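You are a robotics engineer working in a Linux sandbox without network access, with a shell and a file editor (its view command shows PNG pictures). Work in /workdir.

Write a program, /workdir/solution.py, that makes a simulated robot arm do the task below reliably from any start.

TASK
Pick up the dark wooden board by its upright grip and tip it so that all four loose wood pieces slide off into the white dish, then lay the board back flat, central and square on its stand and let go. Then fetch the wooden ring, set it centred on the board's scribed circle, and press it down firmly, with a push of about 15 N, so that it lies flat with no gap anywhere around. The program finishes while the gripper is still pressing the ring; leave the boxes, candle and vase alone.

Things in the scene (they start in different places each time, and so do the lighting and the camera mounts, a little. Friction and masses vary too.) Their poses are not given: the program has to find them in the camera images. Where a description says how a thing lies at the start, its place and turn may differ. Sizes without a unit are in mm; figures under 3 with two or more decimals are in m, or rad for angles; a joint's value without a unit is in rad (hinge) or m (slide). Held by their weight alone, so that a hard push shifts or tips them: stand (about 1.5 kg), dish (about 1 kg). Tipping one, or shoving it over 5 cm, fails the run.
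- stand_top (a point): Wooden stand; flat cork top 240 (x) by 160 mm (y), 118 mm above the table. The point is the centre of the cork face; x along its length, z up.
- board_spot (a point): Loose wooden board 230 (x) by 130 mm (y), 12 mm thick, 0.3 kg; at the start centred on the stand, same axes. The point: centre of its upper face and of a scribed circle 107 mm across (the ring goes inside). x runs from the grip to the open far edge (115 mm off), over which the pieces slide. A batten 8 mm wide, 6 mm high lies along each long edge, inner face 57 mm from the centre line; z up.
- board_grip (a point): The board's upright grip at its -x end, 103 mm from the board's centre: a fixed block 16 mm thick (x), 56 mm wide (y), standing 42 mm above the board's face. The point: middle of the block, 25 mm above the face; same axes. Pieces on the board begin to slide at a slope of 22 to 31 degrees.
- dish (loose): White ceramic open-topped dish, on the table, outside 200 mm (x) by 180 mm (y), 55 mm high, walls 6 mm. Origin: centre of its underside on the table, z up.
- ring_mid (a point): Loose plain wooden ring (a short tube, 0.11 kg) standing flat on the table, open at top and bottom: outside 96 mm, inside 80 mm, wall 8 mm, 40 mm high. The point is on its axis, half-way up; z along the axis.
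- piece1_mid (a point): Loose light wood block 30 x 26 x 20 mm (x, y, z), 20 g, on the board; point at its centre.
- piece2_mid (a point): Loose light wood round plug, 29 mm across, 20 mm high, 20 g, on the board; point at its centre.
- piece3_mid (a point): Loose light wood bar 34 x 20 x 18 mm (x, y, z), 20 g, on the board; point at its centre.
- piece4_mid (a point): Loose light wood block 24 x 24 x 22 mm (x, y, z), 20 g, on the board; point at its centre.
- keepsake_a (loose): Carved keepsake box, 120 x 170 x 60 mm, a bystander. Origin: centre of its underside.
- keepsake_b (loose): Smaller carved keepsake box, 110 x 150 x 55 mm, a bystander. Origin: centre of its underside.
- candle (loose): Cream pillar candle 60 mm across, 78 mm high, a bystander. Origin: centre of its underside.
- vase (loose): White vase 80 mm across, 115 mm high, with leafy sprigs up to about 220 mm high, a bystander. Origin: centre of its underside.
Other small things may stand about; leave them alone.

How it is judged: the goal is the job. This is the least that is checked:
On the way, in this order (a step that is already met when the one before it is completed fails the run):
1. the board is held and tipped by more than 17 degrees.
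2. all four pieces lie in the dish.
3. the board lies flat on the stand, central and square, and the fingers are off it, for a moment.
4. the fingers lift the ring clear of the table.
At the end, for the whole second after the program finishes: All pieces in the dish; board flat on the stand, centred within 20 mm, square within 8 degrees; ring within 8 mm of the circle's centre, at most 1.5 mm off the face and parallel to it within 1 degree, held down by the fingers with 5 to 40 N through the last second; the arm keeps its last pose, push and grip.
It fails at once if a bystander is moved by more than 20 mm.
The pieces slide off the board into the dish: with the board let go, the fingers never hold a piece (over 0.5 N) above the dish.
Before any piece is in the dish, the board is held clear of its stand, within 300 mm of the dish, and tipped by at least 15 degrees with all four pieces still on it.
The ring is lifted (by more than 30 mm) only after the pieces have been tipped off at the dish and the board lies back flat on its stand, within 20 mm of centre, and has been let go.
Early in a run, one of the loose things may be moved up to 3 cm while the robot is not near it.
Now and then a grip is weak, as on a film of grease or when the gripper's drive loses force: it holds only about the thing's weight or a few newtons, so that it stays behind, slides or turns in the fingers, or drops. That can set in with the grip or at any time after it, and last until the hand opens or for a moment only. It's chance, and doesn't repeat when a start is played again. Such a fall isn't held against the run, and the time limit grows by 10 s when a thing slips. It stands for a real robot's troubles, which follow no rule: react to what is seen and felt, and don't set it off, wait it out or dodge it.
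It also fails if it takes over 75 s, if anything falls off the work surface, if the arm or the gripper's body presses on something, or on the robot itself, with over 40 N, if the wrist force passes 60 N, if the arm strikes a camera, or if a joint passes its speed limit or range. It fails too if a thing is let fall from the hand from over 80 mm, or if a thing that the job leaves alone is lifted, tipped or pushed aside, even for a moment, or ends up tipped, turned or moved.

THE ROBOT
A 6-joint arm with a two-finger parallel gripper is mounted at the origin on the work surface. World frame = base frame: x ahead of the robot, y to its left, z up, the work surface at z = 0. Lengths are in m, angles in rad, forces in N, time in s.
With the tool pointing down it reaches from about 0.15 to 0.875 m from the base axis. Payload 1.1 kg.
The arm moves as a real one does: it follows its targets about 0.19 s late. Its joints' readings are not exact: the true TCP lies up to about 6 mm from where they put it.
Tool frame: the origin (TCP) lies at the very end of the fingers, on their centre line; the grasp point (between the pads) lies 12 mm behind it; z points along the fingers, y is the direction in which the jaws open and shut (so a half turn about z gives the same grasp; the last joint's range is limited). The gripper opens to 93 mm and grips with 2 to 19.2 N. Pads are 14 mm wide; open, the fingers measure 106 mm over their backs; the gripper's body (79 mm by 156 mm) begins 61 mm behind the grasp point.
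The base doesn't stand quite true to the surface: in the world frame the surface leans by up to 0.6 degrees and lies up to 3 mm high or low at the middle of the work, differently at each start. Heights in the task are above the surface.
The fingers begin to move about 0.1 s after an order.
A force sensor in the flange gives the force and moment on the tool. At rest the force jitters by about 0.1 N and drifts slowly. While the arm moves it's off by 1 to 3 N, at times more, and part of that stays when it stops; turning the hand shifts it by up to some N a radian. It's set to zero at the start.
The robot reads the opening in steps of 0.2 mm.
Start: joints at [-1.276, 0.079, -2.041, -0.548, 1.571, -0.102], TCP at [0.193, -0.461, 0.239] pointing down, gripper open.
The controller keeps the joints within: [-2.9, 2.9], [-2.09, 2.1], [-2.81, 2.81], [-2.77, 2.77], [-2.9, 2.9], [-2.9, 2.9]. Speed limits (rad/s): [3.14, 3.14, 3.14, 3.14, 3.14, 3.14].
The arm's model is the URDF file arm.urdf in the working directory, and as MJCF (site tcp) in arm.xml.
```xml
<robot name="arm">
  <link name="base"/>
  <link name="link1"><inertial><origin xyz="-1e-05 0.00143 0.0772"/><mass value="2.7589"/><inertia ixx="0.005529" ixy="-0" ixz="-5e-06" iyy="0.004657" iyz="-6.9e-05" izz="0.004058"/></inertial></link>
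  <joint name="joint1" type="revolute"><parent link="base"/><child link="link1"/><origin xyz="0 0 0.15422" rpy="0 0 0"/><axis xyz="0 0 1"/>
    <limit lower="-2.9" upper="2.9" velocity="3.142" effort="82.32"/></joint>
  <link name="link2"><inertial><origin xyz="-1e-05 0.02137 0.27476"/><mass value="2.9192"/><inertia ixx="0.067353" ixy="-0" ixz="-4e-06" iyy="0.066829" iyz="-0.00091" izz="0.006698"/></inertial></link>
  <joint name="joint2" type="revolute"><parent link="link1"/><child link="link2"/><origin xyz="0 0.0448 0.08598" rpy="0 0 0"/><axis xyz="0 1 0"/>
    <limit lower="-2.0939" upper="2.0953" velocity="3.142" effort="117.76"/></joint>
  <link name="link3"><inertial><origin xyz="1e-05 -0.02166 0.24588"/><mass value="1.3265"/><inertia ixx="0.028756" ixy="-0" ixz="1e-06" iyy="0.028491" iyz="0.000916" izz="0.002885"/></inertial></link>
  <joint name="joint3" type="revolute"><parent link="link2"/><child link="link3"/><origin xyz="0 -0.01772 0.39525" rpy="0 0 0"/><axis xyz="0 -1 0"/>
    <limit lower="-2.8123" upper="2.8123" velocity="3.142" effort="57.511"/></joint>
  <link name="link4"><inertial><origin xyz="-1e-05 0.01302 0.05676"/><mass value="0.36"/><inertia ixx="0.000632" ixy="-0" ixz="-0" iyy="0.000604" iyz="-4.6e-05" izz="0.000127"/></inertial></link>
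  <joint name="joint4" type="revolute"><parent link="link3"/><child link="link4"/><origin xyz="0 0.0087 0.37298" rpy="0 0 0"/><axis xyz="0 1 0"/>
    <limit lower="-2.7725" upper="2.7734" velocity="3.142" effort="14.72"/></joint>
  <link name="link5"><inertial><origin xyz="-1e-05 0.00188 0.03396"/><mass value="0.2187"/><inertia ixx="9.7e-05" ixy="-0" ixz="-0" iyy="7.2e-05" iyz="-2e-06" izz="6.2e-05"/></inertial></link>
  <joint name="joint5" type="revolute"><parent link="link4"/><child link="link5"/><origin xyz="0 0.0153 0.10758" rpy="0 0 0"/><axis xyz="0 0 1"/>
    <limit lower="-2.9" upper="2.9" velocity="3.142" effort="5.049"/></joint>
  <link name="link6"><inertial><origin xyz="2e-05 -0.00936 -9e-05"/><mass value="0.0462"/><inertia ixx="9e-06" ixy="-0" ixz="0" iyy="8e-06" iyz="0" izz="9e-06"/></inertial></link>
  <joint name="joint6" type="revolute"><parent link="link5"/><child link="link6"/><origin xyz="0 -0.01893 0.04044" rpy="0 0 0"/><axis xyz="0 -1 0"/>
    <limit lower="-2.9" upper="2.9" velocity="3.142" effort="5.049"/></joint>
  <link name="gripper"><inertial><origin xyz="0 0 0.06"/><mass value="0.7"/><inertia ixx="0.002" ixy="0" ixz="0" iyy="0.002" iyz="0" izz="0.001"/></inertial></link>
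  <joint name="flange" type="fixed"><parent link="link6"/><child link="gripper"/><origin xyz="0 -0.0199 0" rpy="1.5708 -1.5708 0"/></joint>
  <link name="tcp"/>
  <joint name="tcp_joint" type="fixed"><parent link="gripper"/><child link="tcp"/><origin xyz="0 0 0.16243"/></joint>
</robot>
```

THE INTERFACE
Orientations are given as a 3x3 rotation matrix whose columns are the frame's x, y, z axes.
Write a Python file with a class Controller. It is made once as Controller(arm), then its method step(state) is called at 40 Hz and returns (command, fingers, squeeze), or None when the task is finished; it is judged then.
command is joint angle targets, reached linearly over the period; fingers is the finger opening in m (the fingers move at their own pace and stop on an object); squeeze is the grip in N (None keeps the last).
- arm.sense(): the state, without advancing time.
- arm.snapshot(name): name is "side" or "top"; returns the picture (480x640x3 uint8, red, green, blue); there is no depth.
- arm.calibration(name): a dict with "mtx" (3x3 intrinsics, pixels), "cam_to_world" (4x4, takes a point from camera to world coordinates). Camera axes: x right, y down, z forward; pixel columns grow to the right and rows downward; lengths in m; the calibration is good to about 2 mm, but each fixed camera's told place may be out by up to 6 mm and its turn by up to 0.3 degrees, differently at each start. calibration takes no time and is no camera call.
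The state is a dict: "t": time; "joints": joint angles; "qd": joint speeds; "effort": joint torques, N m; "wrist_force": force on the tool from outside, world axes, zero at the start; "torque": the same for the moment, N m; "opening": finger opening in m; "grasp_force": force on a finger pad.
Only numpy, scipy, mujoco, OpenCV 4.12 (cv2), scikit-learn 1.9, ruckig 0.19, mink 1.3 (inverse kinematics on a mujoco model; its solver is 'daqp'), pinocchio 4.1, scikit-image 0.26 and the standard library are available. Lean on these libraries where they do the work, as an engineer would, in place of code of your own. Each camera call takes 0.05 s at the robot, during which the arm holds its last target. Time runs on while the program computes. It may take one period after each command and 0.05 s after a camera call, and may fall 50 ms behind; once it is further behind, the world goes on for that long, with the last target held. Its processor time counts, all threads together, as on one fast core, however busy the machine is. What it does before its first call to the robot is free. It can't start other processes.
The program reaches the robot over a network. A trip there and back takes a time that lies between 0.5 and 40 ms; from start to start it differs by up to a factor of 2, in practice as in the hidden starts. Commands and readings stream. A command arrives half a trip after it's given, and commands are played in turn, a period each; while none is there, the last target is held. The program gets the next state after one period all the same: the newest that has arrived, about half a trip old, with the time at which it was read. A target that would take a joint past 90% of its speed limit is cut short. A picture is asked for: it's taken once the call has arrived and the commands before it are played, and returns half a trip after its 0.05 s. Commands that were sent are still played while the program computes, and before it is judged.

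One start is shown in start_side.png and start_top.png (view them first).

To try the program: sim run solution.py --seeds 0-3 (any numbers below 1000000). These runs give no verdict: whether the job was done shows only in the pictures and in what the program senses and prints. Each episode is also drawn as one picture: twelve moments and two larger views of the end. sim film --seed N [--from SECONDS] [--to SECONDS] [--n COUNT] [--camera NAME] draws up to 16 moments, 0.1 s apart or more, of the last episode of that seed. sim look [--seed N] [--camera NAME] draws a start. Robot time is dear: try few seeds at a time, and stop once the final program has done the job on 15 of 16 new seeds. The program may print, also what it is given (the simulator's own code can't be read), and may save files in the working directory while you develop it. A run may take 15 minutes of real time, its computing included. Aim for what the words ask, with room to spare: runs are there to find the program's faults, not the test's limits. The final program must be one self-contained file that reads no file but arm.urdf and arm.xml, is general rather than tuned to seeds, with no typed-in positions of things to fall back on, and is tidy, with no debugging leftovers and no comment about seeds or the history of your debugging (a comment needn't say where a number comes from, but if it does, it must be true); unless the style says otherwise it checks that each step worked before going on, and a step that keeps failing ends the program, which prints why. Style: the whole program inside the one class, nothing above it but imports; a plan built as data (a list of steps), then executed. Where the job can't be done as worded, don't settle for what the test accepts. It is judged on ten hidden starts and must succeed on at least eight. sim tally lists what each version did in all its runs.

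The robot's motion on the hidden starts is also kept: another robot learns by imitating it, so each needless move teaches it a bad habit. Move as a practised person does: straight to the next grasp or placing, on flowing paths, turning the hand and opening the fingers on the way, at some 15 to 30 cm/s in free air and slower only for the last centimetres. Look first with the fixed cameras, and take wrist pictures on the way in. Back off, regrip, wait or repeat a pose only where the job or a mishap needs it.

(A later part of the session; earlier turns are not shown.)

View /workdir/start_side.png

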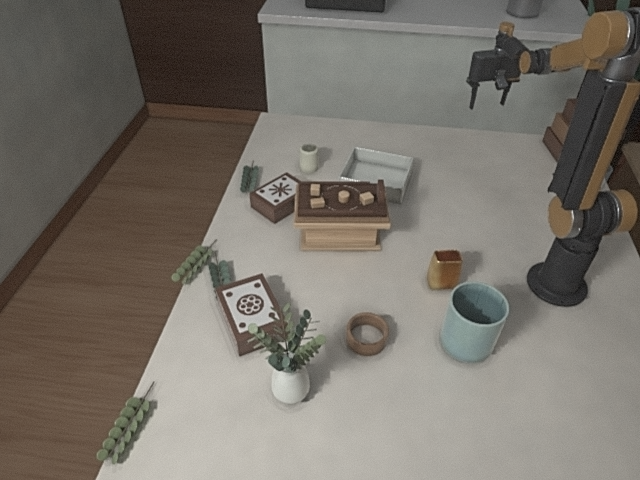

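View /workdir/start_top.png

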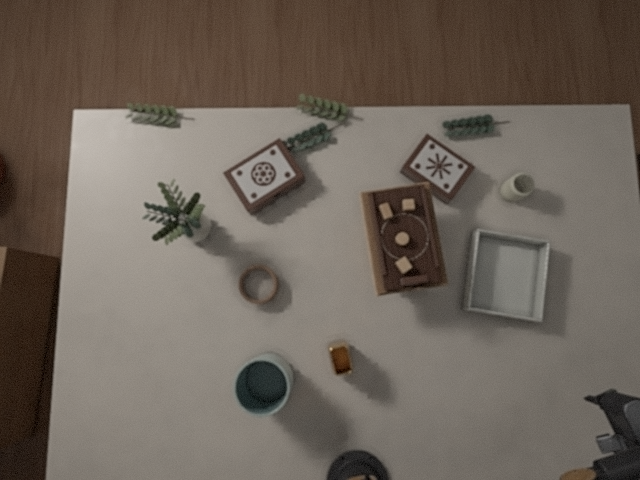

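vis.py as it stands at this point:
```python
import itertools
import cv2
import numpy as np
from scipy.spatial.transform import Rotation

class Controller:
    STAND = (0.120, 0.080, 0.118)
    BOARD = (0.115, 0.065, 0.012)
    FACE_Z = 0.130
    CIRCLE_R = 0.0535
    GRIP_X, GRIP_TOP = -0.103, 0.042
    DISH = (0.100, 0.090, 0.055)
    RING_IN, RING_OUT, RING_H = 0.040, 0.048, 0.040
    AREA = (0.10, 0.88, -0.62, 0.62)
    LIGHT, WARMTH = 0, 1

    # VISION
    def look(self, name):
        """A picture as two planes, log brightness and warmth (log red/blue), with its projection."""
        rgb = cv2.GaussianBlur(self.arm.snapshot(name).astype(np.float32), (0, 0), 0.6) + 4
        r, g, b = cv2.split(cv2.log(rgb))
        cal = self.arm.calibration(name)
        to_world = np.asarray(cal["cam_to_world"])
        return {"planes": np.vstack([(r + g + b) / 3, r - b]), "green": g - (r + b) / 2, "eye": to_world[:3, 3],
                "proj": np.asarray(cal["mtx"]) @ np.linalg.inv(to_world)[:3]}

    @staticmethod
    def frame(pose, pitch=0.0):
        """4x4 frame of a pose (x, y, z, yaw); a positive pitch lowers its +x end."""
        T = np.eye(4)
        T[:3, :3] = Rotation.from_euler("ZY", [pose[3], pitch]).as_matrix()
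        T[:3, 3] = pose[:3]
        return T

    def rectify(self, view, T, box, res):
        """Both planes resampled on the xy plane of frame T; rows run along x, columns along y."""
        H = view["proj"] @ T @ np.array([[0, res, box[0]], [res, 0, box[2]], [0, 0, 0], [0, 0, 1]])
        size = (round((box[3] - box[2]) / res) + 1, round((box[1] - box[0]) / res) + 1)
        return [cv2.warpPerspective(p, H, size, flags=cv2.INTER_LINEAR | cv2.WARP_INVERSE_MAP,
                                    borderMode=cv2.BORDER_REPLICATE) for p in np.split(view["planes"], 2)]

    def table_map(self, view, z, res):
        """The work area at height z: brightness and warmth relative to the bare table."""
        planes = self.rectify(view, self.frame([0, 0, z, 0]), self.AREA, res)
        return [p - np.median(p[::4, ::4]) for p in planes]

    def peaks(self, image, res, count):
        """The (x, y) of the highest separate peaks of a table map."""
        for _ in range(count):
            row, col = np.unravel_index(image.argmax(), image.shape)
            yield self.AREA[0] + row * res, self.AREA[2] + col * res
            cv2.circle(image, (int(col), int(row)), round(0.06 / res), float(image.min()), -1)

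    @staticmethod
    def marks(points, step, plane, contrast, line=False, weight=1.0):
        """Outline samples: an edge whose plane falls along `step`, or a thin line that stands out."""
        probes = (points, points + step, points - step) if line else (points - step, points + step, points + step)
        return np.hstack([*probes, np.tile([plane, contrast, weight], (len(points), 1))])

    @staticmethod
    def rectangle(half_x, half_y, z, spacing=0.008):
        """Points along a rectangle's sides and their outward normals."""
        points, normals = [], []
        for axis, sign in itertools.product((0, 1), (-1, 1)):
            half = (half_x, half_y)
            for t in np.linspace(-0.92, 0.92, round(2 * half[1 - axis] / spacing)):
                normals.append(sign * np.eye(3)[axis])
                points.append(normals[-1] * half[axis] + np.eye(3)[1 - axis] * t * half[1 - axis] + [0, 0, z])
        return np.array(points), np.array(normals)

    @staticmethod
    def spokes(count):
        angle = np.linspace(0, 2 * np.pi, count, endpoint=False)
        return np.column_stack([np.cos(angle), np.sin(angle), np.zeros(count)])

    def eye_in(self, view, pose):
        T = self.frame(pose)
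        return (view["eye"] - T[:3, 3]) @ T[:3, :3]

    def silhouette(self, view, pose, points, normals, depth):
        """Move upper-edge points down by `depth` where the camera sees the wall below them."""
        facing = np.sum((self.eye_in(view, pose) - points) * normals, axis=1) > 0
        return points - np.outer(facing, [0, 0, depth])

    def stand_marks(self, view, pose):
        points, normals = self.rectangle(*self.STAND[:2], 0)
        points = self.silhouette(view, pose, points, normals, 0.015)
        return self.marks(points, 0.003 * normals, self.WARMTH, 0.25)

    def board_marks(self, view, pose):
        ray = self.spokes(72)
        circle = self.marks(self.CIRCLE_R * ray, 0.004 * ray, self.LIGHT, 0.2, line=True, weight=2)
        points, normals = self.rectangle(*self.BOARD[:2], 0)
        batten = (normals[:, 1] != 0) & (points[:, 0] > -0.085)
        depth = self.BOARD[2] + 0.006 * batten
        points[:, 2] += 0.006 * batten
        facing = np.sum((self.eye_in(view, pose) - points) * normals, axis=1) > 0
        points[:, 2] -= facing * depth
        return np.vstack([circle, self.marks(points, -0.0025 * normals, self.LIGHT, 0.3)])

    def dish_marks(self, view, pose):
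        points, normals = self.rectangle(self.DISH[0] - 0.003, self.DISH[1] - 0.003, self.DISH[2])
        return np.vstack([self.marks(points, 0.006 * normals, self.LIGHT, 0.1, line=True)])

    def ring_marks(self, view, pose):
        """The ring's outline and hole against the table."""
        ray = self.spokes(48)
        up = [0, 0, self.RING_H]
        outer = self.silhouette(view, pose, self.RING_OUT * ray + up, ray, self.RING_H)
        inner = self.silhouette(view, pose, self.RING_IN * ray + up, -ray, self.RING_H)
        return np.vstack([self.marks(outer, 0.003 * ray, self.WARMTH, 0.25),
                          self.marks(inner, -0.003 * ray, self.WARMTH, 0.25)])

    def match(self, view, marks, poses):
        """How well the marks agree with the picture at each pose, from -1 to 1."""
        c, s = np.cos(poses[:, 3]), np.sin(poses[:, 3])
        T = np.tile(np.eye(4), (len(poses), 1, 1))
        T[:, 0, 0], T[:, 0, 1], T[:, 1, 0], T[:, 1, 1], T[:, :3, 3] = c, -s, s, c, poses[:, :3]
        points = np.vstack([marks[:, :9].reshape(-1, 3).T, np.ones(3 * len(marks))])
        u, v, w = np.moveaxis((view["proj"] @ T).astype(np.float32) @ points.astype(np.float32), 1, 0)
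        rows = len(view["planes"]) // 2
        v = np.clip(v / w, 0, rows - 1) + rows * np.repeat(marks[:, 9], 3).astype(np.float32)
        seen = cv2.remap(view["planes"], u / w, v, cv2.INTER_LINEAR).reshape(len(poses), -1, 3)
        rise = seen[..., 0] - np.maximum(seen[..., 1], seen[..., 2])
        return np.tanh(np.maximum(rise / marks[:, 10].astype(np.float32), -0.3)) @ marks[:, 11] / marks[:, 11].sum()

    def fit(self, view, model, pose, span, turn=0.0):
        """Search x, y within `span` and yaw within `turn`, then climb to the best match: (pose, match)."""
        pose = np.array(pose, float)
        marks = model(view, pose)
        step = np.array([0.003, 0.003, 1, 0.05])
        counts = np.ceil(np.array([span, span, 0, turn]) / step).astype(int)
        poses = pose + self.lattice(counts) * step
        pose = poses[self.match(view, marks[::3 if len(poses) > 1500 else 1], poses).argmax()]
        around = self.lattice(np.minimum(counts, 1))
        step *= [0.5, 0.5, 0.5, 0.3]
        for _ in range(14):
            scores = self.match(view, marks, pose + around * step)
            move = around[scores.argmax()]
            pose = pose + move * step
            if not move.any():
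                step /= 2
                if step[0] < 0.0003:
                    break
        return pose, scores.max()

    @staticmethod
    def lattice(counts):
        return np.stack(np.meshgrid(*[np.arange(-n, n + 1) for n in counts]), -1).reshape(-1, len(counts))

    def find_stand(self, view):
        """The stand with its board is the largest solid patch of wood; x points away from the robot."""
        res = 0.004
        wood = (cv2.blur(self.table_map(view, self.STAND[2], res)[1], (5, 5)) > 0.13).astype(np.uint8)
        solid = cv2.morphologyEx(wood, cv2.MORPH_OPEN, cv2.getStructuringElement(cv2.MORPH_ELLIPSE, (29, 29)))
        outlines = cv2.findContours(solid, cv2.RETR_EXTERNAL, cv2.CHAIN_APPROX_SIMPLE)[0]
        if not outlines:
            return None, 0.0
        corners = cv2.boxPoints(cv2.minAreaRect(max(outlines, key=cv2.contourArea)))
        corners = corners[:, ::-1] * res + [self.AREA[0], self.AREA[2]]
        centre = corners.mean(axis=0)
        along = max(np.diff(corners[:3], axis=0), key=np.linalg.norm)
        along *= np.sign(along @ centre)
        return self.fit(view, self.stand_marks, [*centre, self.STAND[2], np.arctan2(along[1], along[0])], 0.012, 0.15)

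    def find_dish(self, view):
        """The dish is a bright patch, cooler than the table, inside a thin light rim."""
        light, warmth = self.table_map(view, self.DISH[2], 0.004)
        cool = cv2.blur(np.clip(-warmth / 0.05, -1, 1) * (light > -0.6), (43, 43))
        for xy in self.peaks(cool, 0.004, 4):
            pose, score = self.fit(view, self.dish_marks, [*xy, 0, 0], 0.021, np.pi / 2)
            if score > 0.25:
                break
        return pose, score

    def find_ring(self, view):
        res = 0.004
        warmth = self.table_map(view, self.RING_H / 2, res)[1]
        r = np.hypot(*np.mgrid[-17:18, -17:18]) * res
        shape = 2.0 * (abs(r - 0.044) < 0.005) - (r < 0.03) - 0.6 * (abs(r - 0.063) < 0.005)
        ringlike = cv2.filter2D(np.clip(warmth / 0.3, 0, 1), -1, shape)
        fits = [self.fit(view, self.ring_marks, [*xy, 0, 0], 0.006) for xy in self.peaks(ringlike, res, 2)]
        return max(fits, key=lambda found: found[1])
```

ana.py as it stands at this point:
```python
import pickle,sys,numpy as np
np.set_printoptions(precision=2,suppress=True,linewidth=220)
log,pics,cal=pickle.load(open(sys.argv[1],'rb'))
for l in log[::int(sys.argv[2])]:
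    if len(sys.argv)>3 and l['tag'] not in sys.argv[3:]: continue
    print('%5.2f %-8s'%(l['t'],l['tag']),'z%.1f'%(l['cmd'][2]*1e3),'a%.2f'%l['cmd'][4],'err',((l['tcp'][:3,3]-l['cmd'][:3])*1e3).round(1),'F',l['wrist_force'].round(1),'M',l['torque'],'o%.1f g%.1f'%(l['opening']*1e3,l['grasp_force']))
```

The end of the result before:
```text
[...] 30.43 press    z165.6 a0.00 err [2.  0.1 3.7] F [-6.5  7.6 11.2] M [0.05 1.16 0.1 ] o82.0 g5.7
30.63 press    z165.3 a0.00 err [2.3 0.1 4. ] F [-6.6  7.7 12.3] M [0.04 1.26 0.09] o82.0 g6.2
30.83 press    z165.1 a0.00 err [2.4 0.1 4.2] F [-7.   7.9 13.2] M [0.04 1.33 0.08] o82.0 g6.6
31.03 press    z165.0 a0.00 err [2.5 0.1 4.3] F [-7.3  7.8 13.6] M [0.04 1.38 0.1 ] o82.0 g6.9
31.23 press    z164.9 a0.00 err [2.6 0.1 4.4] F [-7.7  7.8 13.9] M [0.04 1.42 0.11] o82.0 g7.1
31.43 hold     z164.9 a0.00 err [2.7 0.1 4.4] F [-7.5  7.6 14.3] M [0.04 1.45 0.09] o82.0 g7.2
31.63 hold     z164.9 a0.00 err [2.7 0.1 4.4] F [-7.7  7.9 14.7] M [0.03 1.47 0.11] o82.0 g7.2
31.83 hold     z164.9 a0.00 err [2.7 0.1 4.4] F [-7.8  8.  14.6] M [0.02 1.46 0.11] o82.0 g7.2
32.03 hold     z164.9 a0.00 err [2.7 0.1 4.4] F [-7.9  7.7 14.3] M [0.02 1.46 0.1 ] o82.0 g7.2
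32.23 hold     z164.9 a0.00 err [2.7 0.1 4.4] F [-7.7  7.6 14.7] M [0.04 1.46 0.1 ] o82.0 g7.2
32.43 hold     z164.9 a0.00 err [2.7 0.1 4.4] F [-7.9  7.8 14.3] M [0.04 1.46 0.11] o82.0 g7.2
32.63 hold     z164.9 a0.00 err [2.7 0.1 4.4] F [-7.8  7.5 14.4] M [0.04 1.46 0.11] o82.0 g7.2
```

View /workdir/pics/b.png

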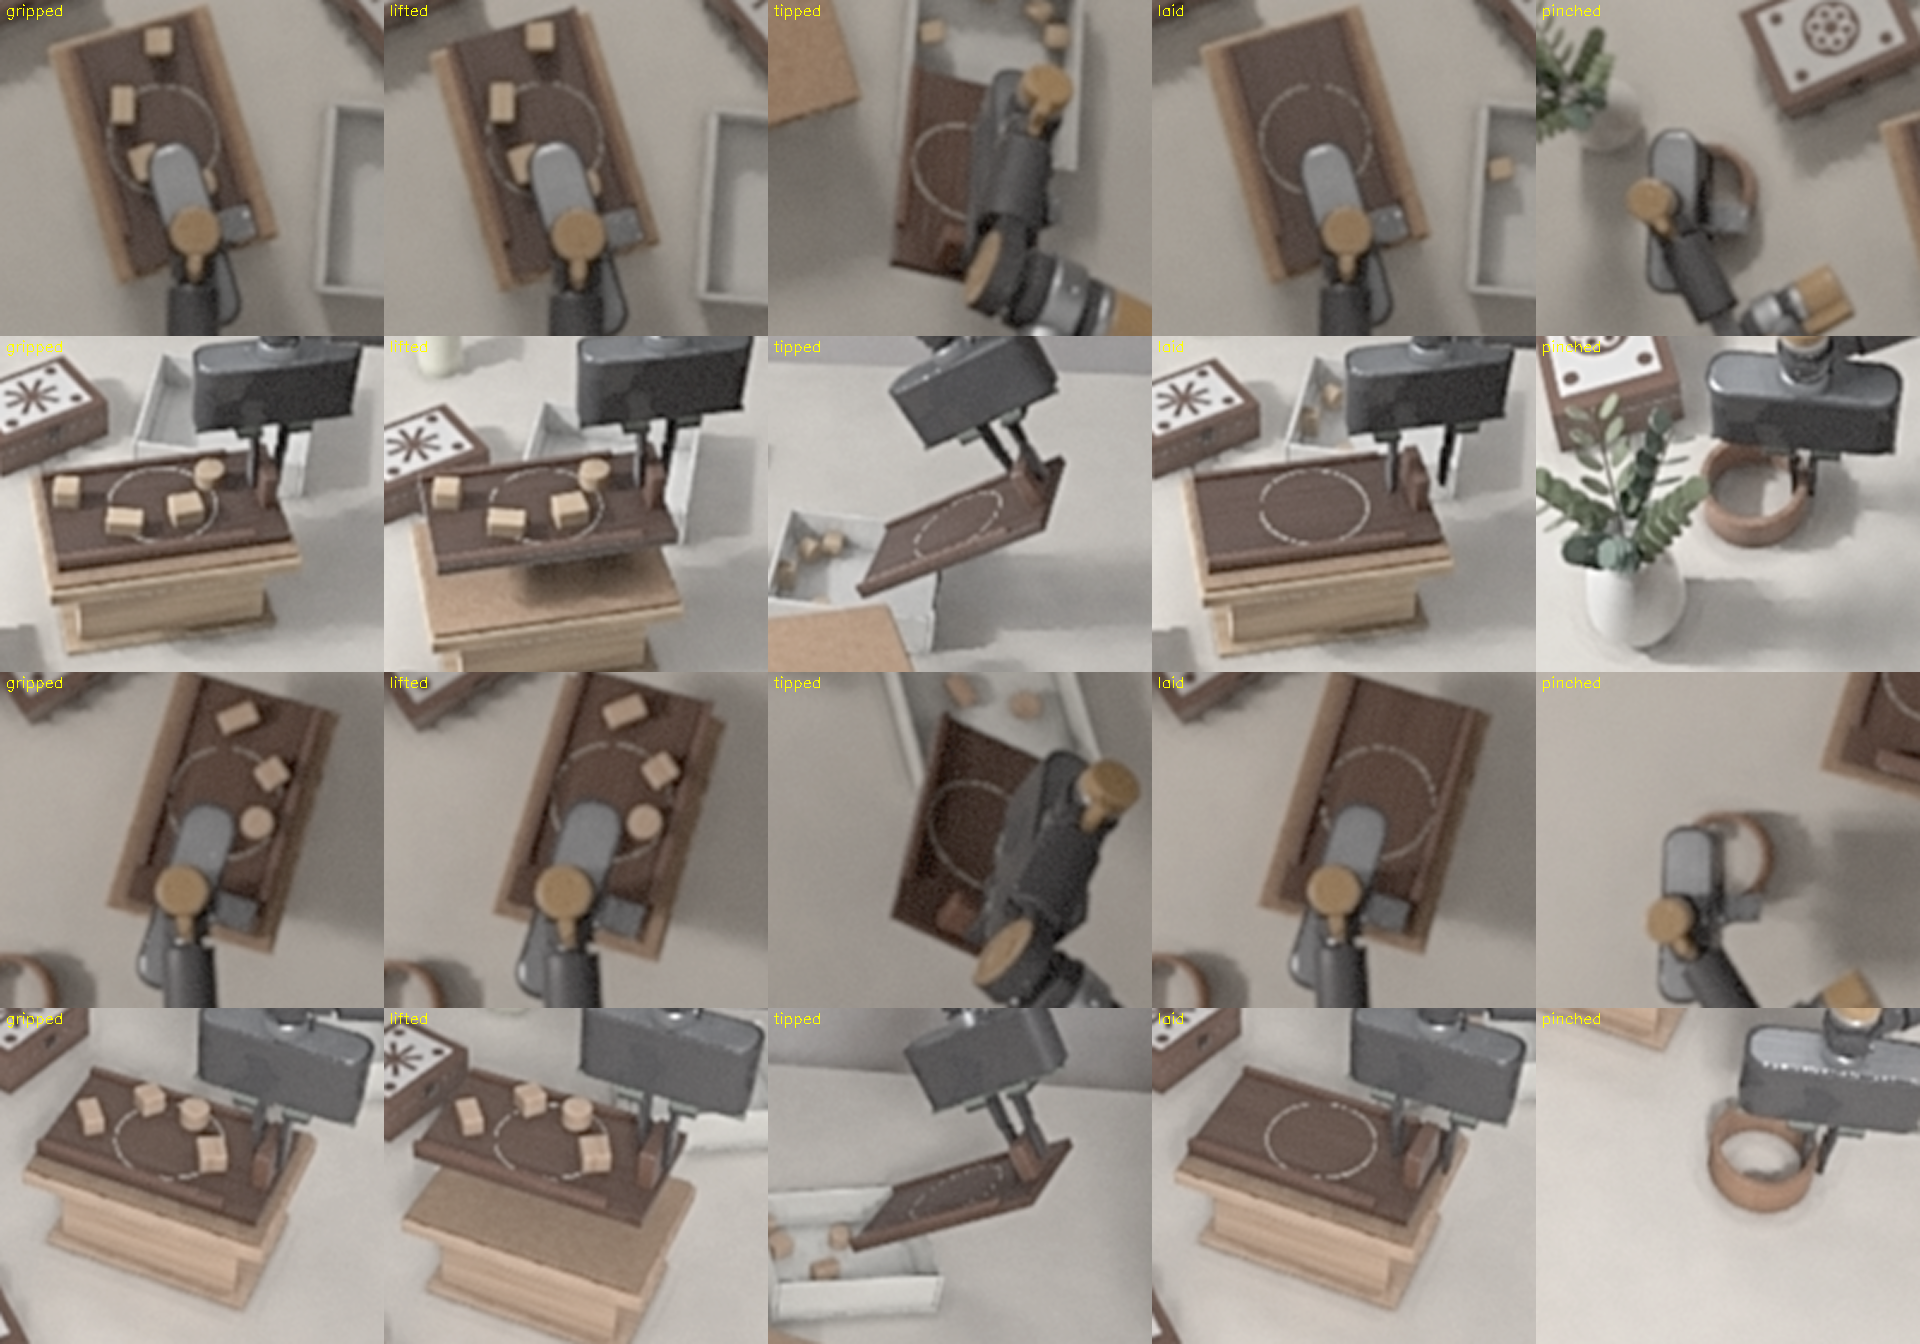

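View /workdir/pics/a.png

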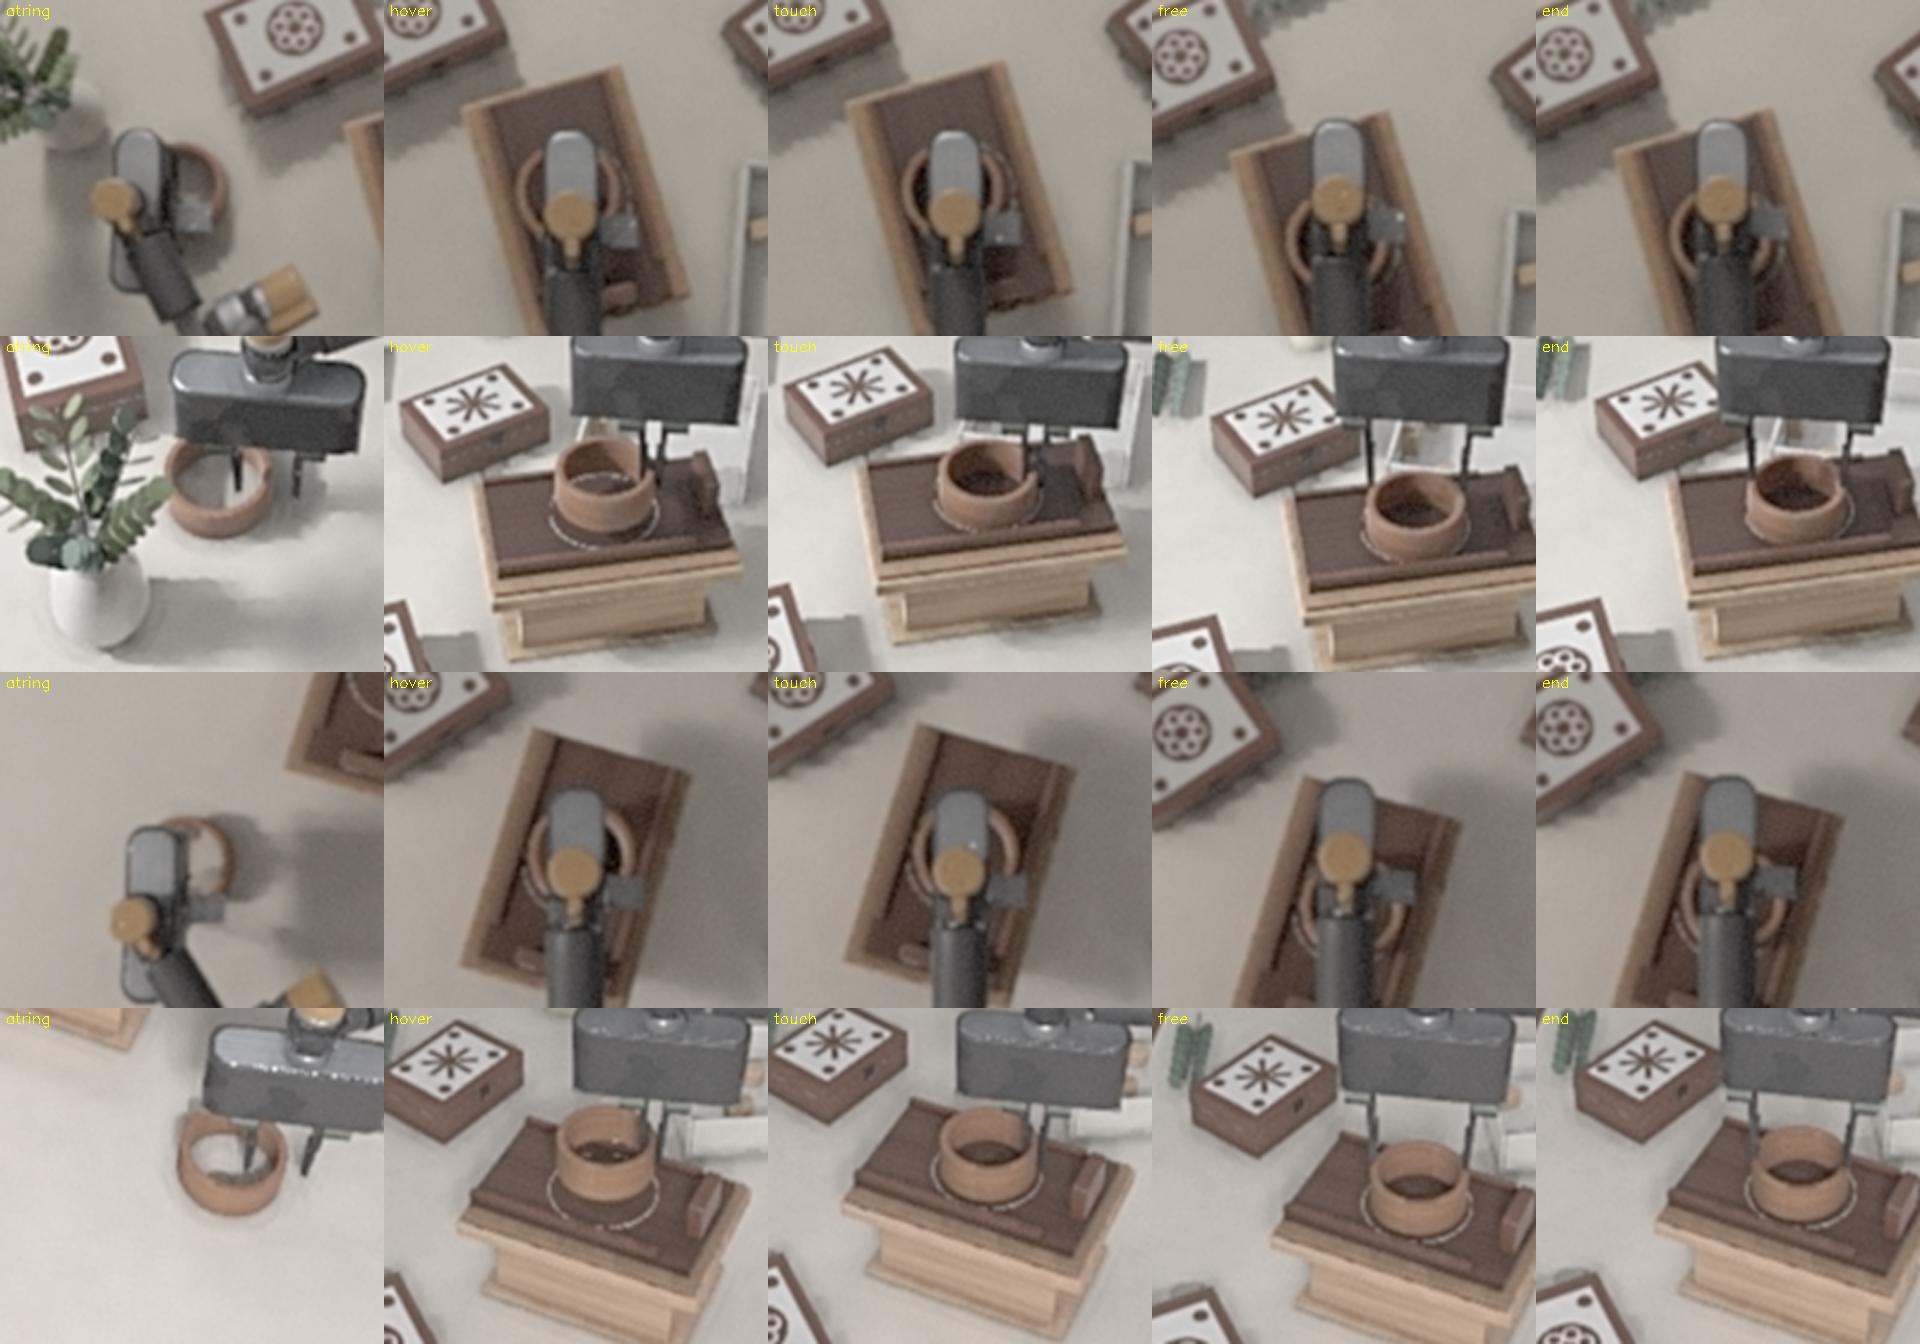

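```bash
cd /workdir; cat > head.py <<'E'
import itertools
from collections import Counter, deque

import cv2
import mink
import mujoco
import numpy as np
import ruckig
from scipy.spatial.transform import Rotation


class Controller:
    """Tips the pieces off the board into the dish, lays the board back and presses the ring onto it.

    A thing's pose is (x, y, z, yaw) as the top camera sees it; adding `self.shift` gives the arm's
    coordinates. A hand pose is (x, y, z, yaw, pitch) of the TCP, with the jaws closing along the yaw.
    The steps of the plan are generators that yield once per period and return a reason if they fail.
    """

    DT = 0.025
    TRIES = 3
    SQUEEZE = 19.2
    PUSH = 15.0
    HAND_DOWN = np.array([[0.0, 1, 0], [1, 0, 0], [0, 0, -1]])

    STAND = (0.120, 0.080, 0.118)  # half length, half width, height
    BOARD = (0.115, 0.065, 0.012)
    DISH = (0.100, 0.090, 0.055)
    CIRCLE_R = 0.0535
    GRIP_X, GRIP_THICK = -0.103, 0.016
    RING_IN, RING_MID, RING_OUT, RING_H = 0.040, 0.044, 0.048, 0.040

    GRIP_Z = 0.012  # fingertips above the board's face when they hold its grip
    PINCH_Z = 0.018  # fingertips above the ring's lower edge when they hold its wall
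    CARRY_Z = 0.205
    TRAVEL_Z = 0.225
    AREA = (0.10, 0.88, -0.62, 0.62)  # x and y range that is searched
    LIGHT, WARMTH = 0, 1  # the planes of a picture

    def __init__(self, arm):
        cv2.setNumThreads(1)
        self.arm = arm
        model = mujoco.MjModel.from_xml_path("arm.xml")
        self.target, self.actual = mink.Configuration(model), mink.Configuration(model)
        self.limits = [mink.ConfigurationLimit(model)]
        self.task = mink.FrameTask("tcp", "site", position_cost=1.0, orientation_cost=0.3)
        self.wrenches = deque(maxlen=4)
        self.read(arm.sense())
        self.target.update(self.state["joints"])
        self.goal = np.array([*self.tcp[:3, 3], np.arctan2(self.tcp[1, 1], self.tcp[0, 1]), 0.0])
        self.strokes = []
        self.fingers = self.state["opening"]
        self.emptied = False

        # name, action, what is watched meanwhile, what is done after a failure, where to resume then
        plan = [
            ("survey", self.survey, None, None, "survey"),
            ("grip board", self.grip_board, None, self.refind_board, "grip board"),
            ("lift board", self.lift_board, self.board_slips, self.rescue_board, "grip board"),
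            ("pour", self.pour, self.board_slips, self.rescue_board, "grip board"),
            ("lay board", self.lay_board, self.board_slips, self.rescue_board, "grip board"),
            ("release board", self.release_board, None, self.refind_board, "grip board"),
            ("grip ring", self.grip_ring, None, self.refind_ring, "grip ring"),
            ("set ring", self.set_ring, self.ring_slips, self.refind_ring, "grip ring"),
            ("release ring", self.release_ring, None, self.refind_ring, "grip ring"),
            ("press ring", self.press_ring, None, self.refind_ring, "grip ring"),
        ]
        self.program = self.execute(plan)

    def step(self, state):
        self.read(state)
        try:
            next(self.program)
        except StopIteration:
            return None
        for stroke in self.strokes:
            stroke["t"] += self.DT
        self.strokes = [s for s in self.strokes if s["t"] < s["profile"].duration]
        return self.joints_for(self.commanded()), self.fingers, self.SQUEEZE

    def execute(self, plan):
        names = [row[0] for row in plan]
        failures = Counter()
        index = 0
        while index < len(plan):
            self.doing, action, watch, recover, resume = plan[index]
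            trouble = yield from self.watched(action(), watch)
            if not trouble:
                index += 1
                continue
            failures[self.doing] += 1
            print(f"{self.state['t']:.1f} s, {self.doing}: {trouble}")
            if failures[self.doing] == self.TRIES:
                print(f"Stopped: '{self.doing}' failed {self.TRIES} times.")
                return
            trouble = yield from (recover() if recover else self.wait(0.2))
            if trouble:
                print(f"Stopped: {trouble}.")
                return
            index = names.index(resume)
        print(f"Done after {self.state['t']:.1f} s.")

    def watched(self, action, watch):
        """Run an action; if the watch reports something, stop the arm and return that."""
        while True:
            report = watch and watch()
            if report:
                self.halt()
                return report
            try:
                next(action)
            except StopIteration as end:
                return end.value
            yield

    # ---- The board

    def survey(self):
        top, side = self.look("top"), self.look("side")
        self.stand, seen = self.find_stand(top)
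        if seen < 0.3:
            return "no stand in view"
        self.board, _ = self.fit(top, self.board_marks, self.stand + [0, 0, self.BOARD[2], 0], 0.009)
        from_side, seen = self.fit(side, self.board_marks, self.board, 0.021, 0.05)
        if seen < 0.2:
            return "no board on the stand"
        self.side_shift = (from_side - self.board) * [1, 1, 0, 0]
        self.shift = self.side_shift * [0.5, 0.35, 0, 0]
        self.dish, seen = self.find_dish(top)
        if seen < 0.15:
            return "no dish in view"
        self.ring, seen = self.find_ring(top)
        if seen < 0.25:
            return "no ring in view"
        yield

    def at_grip(self, board, height=0.0):
        """The hand pose that holds the grip of a board at this pose, raised by `height`."""
        point = self.frame(board + self.shift) @ [self.GRIP_X, 0, self.GRIP_Z + height, 1]
        return np.array([*point[:3], board[3], 0.0])

    def grip_board(self):
        self.fingers = 0.046
        yield from self.travel(self.at_grip(self.board, 0.044))
        pose, seen = self.fit(self.look("side"), self.board_marks, self.board + self.side_shift, 0.036, 0.05)
        moved = pose - self.side_shift - self.board
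        if seen > 0.2 and (np.linalg.norm(moved[:2]) > 0.004 or abs(moved[3]) > 0.06):
            self.board = self.board + moved
            yield from self.glide(self.at_grip(self.board, 0.044), 0.15)
        self.unloaded = self.wrench()
        grip = self.at_grip(self.board)

        def blocked():
            # The jaws narrow once they straddle the grip, so that they pass any piece lying next to it.
            if self.tcp[2, 3] < grip[2] + 0.029:
                self.fingers = self.GRIP_THICK + 0.005
            return self.wrench()[2] - self.unloaded[2] > 9 and "the fingers hit something"

        trouble = yield from self.watched(itertools.chain(self.glide(grip, 0.06), self.wait(0.15)), blocked)
        if trouble:
            return trouble
        if not (yield from self.close_on(self.GRIP_THICK)):
            return "the fingers missed the grip"
        self.top = self.look("top")
        pose, seen = self.fit(self.top, self.board_marks, self.board, 0.012)
        if seen > 0.12:
            self.shift[:2] += (self.board - pose)[:2]
            self.board = pose
        pose, seen = self.fit(self.top, self.stand_marks, self.stand, 0.036, 0.1)
        if seen > 0.3:
            self.stand = pose
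        pose, seen = self.fit(self.top, self.dish_marks, self.dish, 0.036, 0.25)
        if seen > 0.15:
            self.dish = pose

    def board_slips(self):
        if abs(self.state["opening"] - self.held_width) > 0.0015 or self.state["grasp_force"] < 8:
            return "the board slips"

    def lift_board(self):
        start = self.goal.copy()
        self.add_stroke([*start[:2], self.CARRY_Z, start[3], 0], 0.15, 0.8)
        while self.tcp[2, 3] < start[2] + 0.02:
            yield
        moment = (self.wrench() - self.unloaded)[3:] @ self.frame(start)[:3, 1]
        if moment < 0.15:
            return "the board did not come up with the hand"

    def at_dish(self, heading, pitch):
        """The hand pose that holds the board's open edge low over the near half of the dish."""
        lip = self.frame([0, 0, 0, heading], pitch) @ [self.BOARD[0] - self.GRIP_X, 0, -self.GRIP_Z - self.BOARD[2], 0]
        spot = self.frame([*(self.dish + self.shift)[:3], heading]) @ [-0.035, 0, self.DISH[2] + 0.018, 1]
        return np.array([*(spot - lip)[:2], max(self.CARRY_Z, (spot - lip)[2]), heading, pitch])

    def pour_heading(self):
        """The heading with room for the tipped board that needs the least travel and turning."""
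        room = self.room_map(self.top)
        outline = self.rectangle(*self.BOARD[:2], -self.BOARD[2], 0.02)[0] - [self.GRIP_X, 0, self.GRIP_Z]

        def cost(heading):
            hand = self.at_dish(heading, 0.55)
            points = self.place(outline, hand, hand[4])
            tight = max(0.0, 0.035 - room(points[points[:, 2] < 0.17]))
            twist = abs(heading - np.arctan2(hand[1], hand[0]))
            cramped = max(0.0, twist - 0.9) + 10 * max(0.0, 0.22 - np.hypot(*hand[:2]))
            return 30 * tight + 3 * cramped + np.linalg.norm((hand - self.goal)[:2]) + 0.3 * abs(heading - self.goal[3])

        return min(np.arctan2(self.dish[1], self.dish[0]) + np.linspace(-0.8, 0.8, 17), key=cost)

    def pour(self):
        if self.emptied:
            return None
        heading = self.pour_heading()
        yield from self.glide(self.at_dish(heading, 0.17), 0.24, accel=0.6, blend=0.3)
        yield from self.glide(self.at_dish(heading, 0.36), 0.1, spin=0.45, blend=0.2)
        for pitch in (0.66, 0.78, 0.9):
            yield from self.glide(self.at_dish(heading, pitch), 0.1, spin=0.25)
            yield from self.wait(0.3)
            if self.board_is_empty(self.look("side")):
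                self.emptied = True
                yield from self.glide(self.at_dish(heading, 0.1), 0.2, spin=0.9, blend=0.3)
                return None
        return "pieces stay on the board"

    def lay_board(self):
        rest = self.at_grip(self.stand + [0, 0, self.BOARD[2], 0])
        yield from self.glide(self.raised(rest, self.CARRY_Z - rest[2]), 0.26, blend=0.3)
        if not (yield from self.touch_down(rest, 0.010, 4.5)):
            return "the board did not meet the stand"

    def release_board(self):
        self.fingers = 0.044
        yield from self.wait(0.15)
        self.top, side = self.look("top"), self.look("side")
        centred = self.stand + [0, 0, self.BOARD[2], 0]
        self.board_side, seen = self.fit(side, self.board_marks, centred + self.side_shift, 0.024, 0.15)
        self.board, _ = self.fit(self.top, self.board_marks, self.board_side - self.side_shift, 0.006)
        off = self.board - centred
        if seen < 0.25 or np.linalg.norm(off[:2]) > 0.012 or abs(off[3]) > 0.09:
            return "the board is not central and square on its stand"
        pose, seen = self.fit(self.top, self.ring_marks, self.ring, 0.036)
        if seen > 0.25:
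            self.ring = pose

    def rescue_board(self):
        if self.state["opening"] > 0.008:
            yield from self.lay_board()
        return (yield from self.refind_board())

    def refind_board(self):
        yield from self.step_back()
        self.top, side = self.look("top"), self.look("side")
        pose, seen = self.fit(side, self.board_marks, self.board + self.side_shift, 0.036, 0.3)
        if seen < 0.2:
            return "the board is lost"
        self.board = pose - self.side_shift

    # ---- The ring

    def at_wall(self, ring, yaw, height=0.0):
        """The hand pose that pinches the wall of a ring lying ahead of it, raised by `height`."""
        point = self.frame([*(ring + self.shift)[:3], yaw]) @ [-self.RING_MID, 0, self.PINCH_Z + height, 1]
        return np.array([*point[:3], yaw, 0.0])

    def pinch_yaw(self):
        """The yaw with room for the gripper's body and camera that needs the least turning."""
        bearing = np.arctan2(self.board[1], self.board[0])
        if self.ring[2] > self.STAND[2]:
            return bearing
        room = self.room_map(self.top, self.ring)
        body = self.rectangle(0.078, 0.040, 0.073, 0.02)[0]
        body = np.vstack([body, self.rectangle(0.025, 0.02, 0.073, 0.02)[0] - [0, 0.055, 0]])

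        def cost(yaw):
            tight = max(0.0, 0.035 - room(self.place(body, self.at_wall(self.ring, yaw))))
            return 100 * tight + 0.25 * (abs(yaw - self.goal[3]) + abs(yaw - bearing)) + 0.1 * abs(yaw - bearing)

        return min(np.arctan2(self.ring[1], self.ring[0]) + np.linspace(-2.6, 0.9, 36), key=cost)

    def grip_ring(self):
        self.fingers = 0.044
        pinch = self.at_wall(self.ring, self.pinch_yaw())
        yield from self.travel(self.raised(pinch, 0.036), blend=0.25)
        unloaded = self.wrench()
        if (yield from self.watched(itertools.chain(self.glide(pinch, 0.08), self.wait(0.1)),
                                    lambda: self.wrench()[2] - unloaded[2] > 8)):
            return "the fingers hit something"
        if not (yield from self.close_on(self.RING_OUT - self.RING_IN)):
            return "the fingers missed the ring's wall"

    def ring_slips(self):
        if self.state["opening"] < self.held_width - 0.003:
            return "the ring slipped out"

    def ring_offset(self, height, side, top=None):
        """Where the ring is from the circle's centre, each camera measuring against its own view of the board."""
        lift = [0, 0, height, 0]
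        pose, seen = self.fit(side, self.ring_on_board_marks, self.board_side + lift, 0.021)
        offset = (pose - self.board_side)[:2]
        if top:
            # The side camera cannot tell y from the height of a ring in the air.
            pose, seen_top = self.fit(top, self.rim_marks, self.board + lift + [offset[0], 0, 0, 0], 0.018)
            offset[1] = pose[1] - self.board[1]
            seen = min(seen, seen_top)
        return offset if seen > 0.15 else None

    def set_ring(self):
        rest = self.at_wall(self.board, np.arctan2(self.board[1], self.board[0]))
        yield from self.travel(self.raised(rest, 0.024))
        yield from self.wait(0.2)
        offset = self.ring_offset(0.024, self.look("side"), self.look("top"))
        if offset is None:
            return "the ring is not seen in the fingers"
        rest[:2] -= offset
        if not (yield from self.touch_down(rest, 0.012, 3.5)):
            return "the ring did not meet the board"

    def release_ring(self):
        self.fingers = 0.028
        yield from self.wait(0.15)
        return self.ring_off_centre(0.004)

    def ring_off_centre(self, limit):
        offset = self.ring_offset(0.0, self.look("side"))
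        if offset is None:
            return "the ring is not seen on the board"
        if np.linalg.norm(offset) > limit:
            return f"the ring is {1000 * np.linalg.norm(offset):.0f} mm off centre"
        return None

    def press_ring(self):
        """Both fingertips push on the rim, on opposite sides, so that the ring is loaded evenly."""
        pinch = self.goal.copy()
        rim = pinch.copy()
        rim[:3] = self.place([self.RING_MID, 0, self.RING_H - self.PINCH_Z], pinch)
        yield from self.glide(self.raised(pinch, self.RING_H), 0.15, blend=0.12)
        yield from self.glide(self.raised(rim, self.PINCH_Z), 0.15, blend=0.3)
        self.fingers = 2 * self.RING_IN + 0.002
        yield from self.wait(0.35)
        unloaded = self.wrench()
        if not (yield from self.touch_down(rim, 0.010, 3.0, relax=False)):
            return "the fingers missed the rim"
        if self.tcp[2, 3] < pinch[2] + 0.008:
            return "the fingers slid past the rim"
        across = self.frame(rim)[:3, 1]
        steady = 0
        for _ in range(round(5.0 / self.DT)):
            force, moment = np.split(self.wrench() - unloaded, 2)
            rocking = (moment - np.cross(0.162 * self.tcp[:3, 2], force)) @ across
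            self.goal[:2] += self.DT * 0.0008 * force[:2]
            self.goal[2] -= self.DT * 0.0007 * (self.PUSH - force[2])
            self.goal[4] = np.clip(self.goal[4] + self.DT * 0.04 * rocking, -0.06, 0.06)
            steady = steady + 1 if abs(force[2] - self.PUSH) < 1.5 else 0
            if steady * self.DT > 0.5:
                break
            yield
        trouble = self.ring_off_centre(0.006)
        if not trouble and abs(self.wrench()[2] - unloaded[2] - self.PUSH) > 4:
            return "the push does not hold"
        return trouble

    def refind_ring(self):
        yield from self.step_back()
        self.top = self.look("top")
        self.ring, seen = self.find_ring(self.top)
        if seen < 0.25:
            self.ring, seen = self.fit(self.top, self.rim_marks, self.board, 0.07)
        if seen < 0.25:
            return "the ring is lost"

    # ---- Moving and feeling

    def read(self, state):
        self.state = state
        self.wrenches.append(np.concatenate([state["wrist_force"], state["torque"]]))
        self.actual.update(state["joints"])
        self.tcp = self.actual.get_transform_frame_to_world("tcp", "site").as_matrix()

    def wrench(self):
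        return np.mean(self.wrenches, axis=0)

    def joints_for(self, hand):
        T = self.frame(hand, hand[4])
        T[:3, :3] = T[:3, :3] @ self.HAND_DOWN
        self.task.set_target(mink.SE3.from_matrix(T))
        for _ in range(2):
            change = mink.solve_ik(self.target, [self.task], 1.0, "daqp", damping=1e-6, limits=self.limits)
            self.target.integrate_inplace(change, 1.0)
        return self.target.q.copy()

    def commanded(self):
        """The hand pose of this period. Strokes that overlap in time add up, which rounds the corners."""
        return self.goal - sum(s["change"] * (1 - s["profile"].at_time(s["t"])[0][0]) for s in self.strokes)

    def add_stroke(self, hand, speed, accel, spin=1.3):
        change = hand - self.goal
        length = max(np.linalg.norm(change[:3]), np.linalg.norm(change[3:]) * speed / spin, 1e-4)
        request = ruckig.InputParameter(1)
        request.target_position = [1.0]
        request.max_velocity = [speed / length]
        request.max_acceleration = [accel / length]
        request.max_jerk = [8 * accel / length]
        stroke = {"t": 0.0, "change": change, "profile": ruckig.Trajectory(1)}
        ruckig.Ruckig(1).calculate(request, stroke["profile"])
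        self.strokes.append(stroke)
        self.goal = self.goal + change
        return stroke

    def glide(self, hand, speed=0.28, accel=0.9, spin=1.3, blend=0.0):
        """A straight stroke; the next one may begin `blend` seconds before its end."""
        stroke = self.add_stroke(hand, speed, accel, spin)
        while stroke["t"] < stroke["profile"].duration - blend:
            yield

    def travel(self, hand, blend=0.0):
        """Up, over and down to a pose in one flowing arc."""
        if np.linalg.norm((hand - self.goal)[:2]) > 0.02:
            if self.goal[2] < self.TRAVEL_Z - 0.01:
                yield from self.glide(self.raised(self.goal, self.TRAVEL_Z - self.goal[2]), blend=0.3)
            yield from self.glide(self.raised(hand, self.TRAVEL_Z - hand[2]), blend=0.33)
        yield from self.glide(hand, blend=blend)

    def touch_down(self, hand, margin, force, relax=True):
        """Lower the hand, slowly from `margin` above the expected pose, until it feels `force`."""
        unloaded = self.wrench()
        strokes = itertools.chain(self.glide(self.raised(hand, margin), 0.12, blend=0.12),
                                  self.glide(self.raised(hand, -0.02), 0.025), self.wait(0.2))
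        touched = yield from self.watched(strokes, lambda: self.state["wrist_force"][2] - unloaded[2] > force
                                          and self.wrench()[2] - unloaded[2] > force / 2)
        if touched and relax:
            self.goal[2] = self.tcp[2, 3]
        return touched

    def close_on(self, width):
        self.fingers = 0.0
        firm = 0
        for _ in range(round(0.7 / self.DT)):
            yield
            firm = firm + 1 if self.state["grasp_force"] > 0.7 * self.SQUEEZE else 0
            if firm == 3:
                break
        self.held_width = self.state["opening"]
        return abs(self.held_width - width) < 0.003

    def step_back(self):
        """Let go, rise and clear the cameras' view."""
        self.fingers = 0.04
        yield from self.wait(0.3)
        high = np.array([*self.goal[:2], max(self.goal[2], self.TRAVEL_Z), self.goal[3], 0.0])
        yield from self.glide(high, blend=0.25)
        high[:2] *= max(0.25 / np.hypot(*high[:2]), 1 - 0.15 / np.hypot(*high[:2]))
        yield from self.glide(high)
        yield from self.wait(0.1)

    def halt(self):
        self.goal = self.commanded()
        self.strokes = []

    def wait(self, seconds):
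        for _ in range(round(seconds / self.DT)):
            yield

    @staticmethod
    def raised(hand, height):
        return hand + np.array([0, 0, height, 0, 0])

    def place(self, points, pose, pitch=0.0):
        T = self.frame(pose, pitch)
        return np.asarray(points) @ T[:3, :3].T + T[:3, 3]

    # ---- Seeing

E
python - <<'E'
v=open('vis.py').read(); v=v[v.index('    def look('):]
v=v.replace('''    def match(self''','''    def rim_marks(self, view, pose):
        """The ring's rim as a light line over the dark board."""
        ray = self.spokes(48)
        return self.marks(self.RING_MID * ray + [0, 0, self.RING_H], 0.007 * ray, self.LIGHT, 0.3, line=True)

    def ring_on_board_marks(self, view, pose):
        """The ring's outline from the side: warm against all else, and its near wall light against the board."""
        ray = self.spokes(64)
        up = [0, 0, self.RING_H]
        outer = self.silhouette(view, pose, self.RING_OUT * ray + up, ray, self.RING_H)
        near = outer[:, 2] < self.RING_H / 2
        return np.vstack([self.marks(outer, 0.003 * ray, self.WARMTH, 0.25),
                          self.marks(outer[near], 0.0025 * ray[near], self.LIGHT, 0.4),
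                          self.marks(self.RING_IN * ray[near] + up, -0.0025 * ray[near], self.LIGHT, 0.4)])

    def match(self''')
v+='''
    @staticmethod
    def pixels(view, points):
        u, v, w = view["proj"] @ np.vstack([points.T, np.ones(len(points))])
        return np.column_stack([u / w, v / w]).round().astype(np.int32)

    def covered(self, view, points):
        """Mask of the picture's part that lies within the hull of these points."""
        mask = np.zeros(view["green"].shape, np.uint8)
        return cv2.fillConvexPoly(mask, cv2.convexHull(self.pixels(view, points)), 1) > 0

    def room_map(self, view, ring=None):
        """A function giving the least room around some points: their distance from anything coloured."""
        warmth, green = [cv2.blur(p, (3, 3)) for p in (np.split(view["planes"], 2)[1], view["green"])]
        table = self.covered(view, np.array([[x, y, 0] for x in self.AREA[:2] for y in self.AREA[2:]]))
        warmth, green = warmth - np.median(warmth[table][::16]), green - np.median(green[table][::16])
        bare = (abs(warmth) < 0.13) & (green < 0.04)
        if ring is not None:
            edge = (self.RING_OUT + 0.008) * self.spokes(16) + ring[:3]
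            bare |= self.covered(view, np.vstack([edge, edge + [0, 0, self.RING_H]]))
        bare = cv2.medianBlur(bare.astype(np.uint8), 3)
        distance = cv2.distanceTransform(bare, cv2.DIST_L2, 3) - cv2.distanceTransform(1 - bare, cv2.DIST_L2, 3)

        def room(points):
            u, v = np.clip(self.pixels(view, points), 0, np.array(distance.shape[::-1]) - 1).T
            return np.min(distance[v, u] * (view["eye"][2] - points[:, 2])) / view["focal"]

        return room

    def board_is_empty(self, side):
        """Whether the face of the board in the hand shows no patch of light wood."""
        hand = self.goal[:4] - self.shift + self.side_shift
        face = np.array([[x, y, 0.008 - self.GRIP_Z] for x in (0.025, 0.2) for y in (-0.045, 0.045)])
        inside = self.covered(side, self.place(face, hand, self.goal[4]))
        light, warmth = np.split(side["planes"], 2)
        wood = inside & (light > np.median(light[inside]) + 0.35) & (warmth > 0.25)
        return cv2.erode(wood.astype(np.uint8), np.ones((3, 3))).sum() < 6
'''
v=v.replace('''"eye": to_world[:3, 3],
                "proj"''','''"eye": to_world[:3, 3],
                "focal": cal["mtx"][0][0], "proj"''')
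open('solution.py','w').write(open('head.py').read()+v)
E
cat > dev_tail.py <<'E'

import pickle
Base=Controller
class Controller(Base):
    def __init__(s,arm):
        s.log=[];s.pics=[];s.doing='';s.fits=[];s.t0={}
        s.cal={n:arm.calibration(n) for n in('top','side')}
        s.id=int(s.cal['top']['cam_to_world'][0][3]*1e7)
        class A:
            sense=arm.sense; calibration=arm.calibration
            def snapshot(_,n):
                im=arm.snapshot(n); s.pics.append((s.doing,n,s.state['t'],s.goal.copy(),im)); return im
        super().__init__(A())
    def fit(s,view,model,pose,*a,**k):
        r=super().fit(view,model,pose,*a,**k); s.fits.append((s.doing,len(s.pics),'top' if view['eye'][2]>1.1 else 'side',model.__name__,np.array(pose),r)); return r
    def ring_offset(s,h,*a):
        r=super().ring_offset(h,*a); print(' off',s.doing,None if r is None else (r*1e3).round(1)); return r
    def step(s,st):
        r=super().step(st)
        if r is not None:
            s.t0.setdefault(s.doing,st['t'])
            if FAULT and s.doing in s.t0 and FAULT[0] in s.t0 and not getattr(s,'over',0):
                d=st['t']-s.t0[FAULT[0]]-FAULT[1]
                if d>FAULT[2] or (d>0 and r[1]>.025): s.over=1
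                elif d>0: r=(r[0],r[1],FAULT[3])
            s.log.append(dict(st,cmd=s.commanded(),q=r[0],tag=s.doing,tcp=s.tcp))
        else:
            print('id',s.id,'steps',{k:round(v,1) for k,v in s.t0.items()})
            pickle.dump((s.log,s.pics,s.cal,s.fits,{k:getattr(s,k,None) for k in('shift','side_shift','stand','board','dish','ring')}),open('/workdir/log/r_%d.pkl'%s.id,'wb'))
        return r
E
cat > go.sh <<'E'
#!/bin/bash
cd /workdir; (cat solution.py; echo "FAULT=${2:-None}"; cat dev_tail.py) > dev.py
sim run dev.py --seeds $1 > out.txt 2>&1; grep -v "^seed.*drawn" out.txt | sed 's/peaks (.*): //'; grep drawn out.txt | tail -1
python - <<'P'
import re,os
for blk in re.split(r'(?m)^(?=seed \d+:)',open('out.txt').read()):
    m=re.match(r'seed (\d+):.*?id (\d+) steps',blk,re.S)
    if m: os.rename(f'log/r_{m[2]}.pkl',f'log/s{m[1]}.pkl')
P
E
chmod +x go.sh; sed -i 's/log,pics,cal=pickle/log,pics,cal,*_=pickle/' ana.py; ./go.sh 2-5
```

```text
seed 2: stopped at 0.00 s: the program stopped with an error, or used up its computing time (0.0 s)
  {'wrist_N': 0.0, 'joint_speed': 0.0}
  printed:
    Traceback (most recent call last):
      File "/workdir/dev.py", line 704, in __init__
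        super().__init__(A())
        ~~~~~~~~~~~~~~~~^^^^^
      File "/workdir/dev.py", line 48, in __init__
        self.read(arm.sense())
                  ~~~~~~~~~^^
    TypeError: make.<locals>.<lambda>() takes 0 positional arguments but 1 was given
seed 3: stopped at 0.00 s: the program stopped with an error, or used up its computing time (0.0 s)
  {'wrist_N': 0.0, 'joint_speed': 0.0}
  printed:
    Traceback (most recent call last):
      File "/workdir/dev.py", line 704, in __init__
        super().__init__(A())
        ~~~~~~~~~~~~~~~~^^^^^
      File "/workdir/dev.py", line 48, in __init__
        self.read(arm.sense())
                  ~~~~~~~~~^^
    TypeError: make.<locals>.<lambda>() takes 0 positional arguments but 1 was given
seed 4: stopped at 0.00 s: the program stopped with an error, or used up its computing time (0.0 s)
  {'wrist_N': 0.0, 'joint_speed': 0.0}
  printed:
    Traceback (most recent call last):
      File "/workdir/dev.py", line 704, in __init__
        super().__init__(A())
        ~~~~~~~~~~~~~~~~^^^^^
      File "/workdir/dev.py", line 48, in __init__
        self.read(arm.sense())
                  ~~~~~~~~~^^
    TypeError: make.<locals>.<lambda>() takes 0 positional arguments but 1 was given
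seed 5: stopped at 0.00 s: the program stopped with an error, or used up its computing time (0.0 s)
  {'wrist_N': 0.0, 'joint_speed': 0.0}
  printed:
    Traceback (most recent call last):
      File "/workdir/dev.py", line 704, in __init__
        super().__init__(A())
        ~~~~~~~~~~~~~~~~^^^^^
      File "/workdir/dev.py", line 48, in __init__
        self.read(arm.sense())
                  ~~~~~~~~~^^
    TypeError: make.<locals>.<lambda>() takes 0 positional arguments but 1 was given
4 run
```

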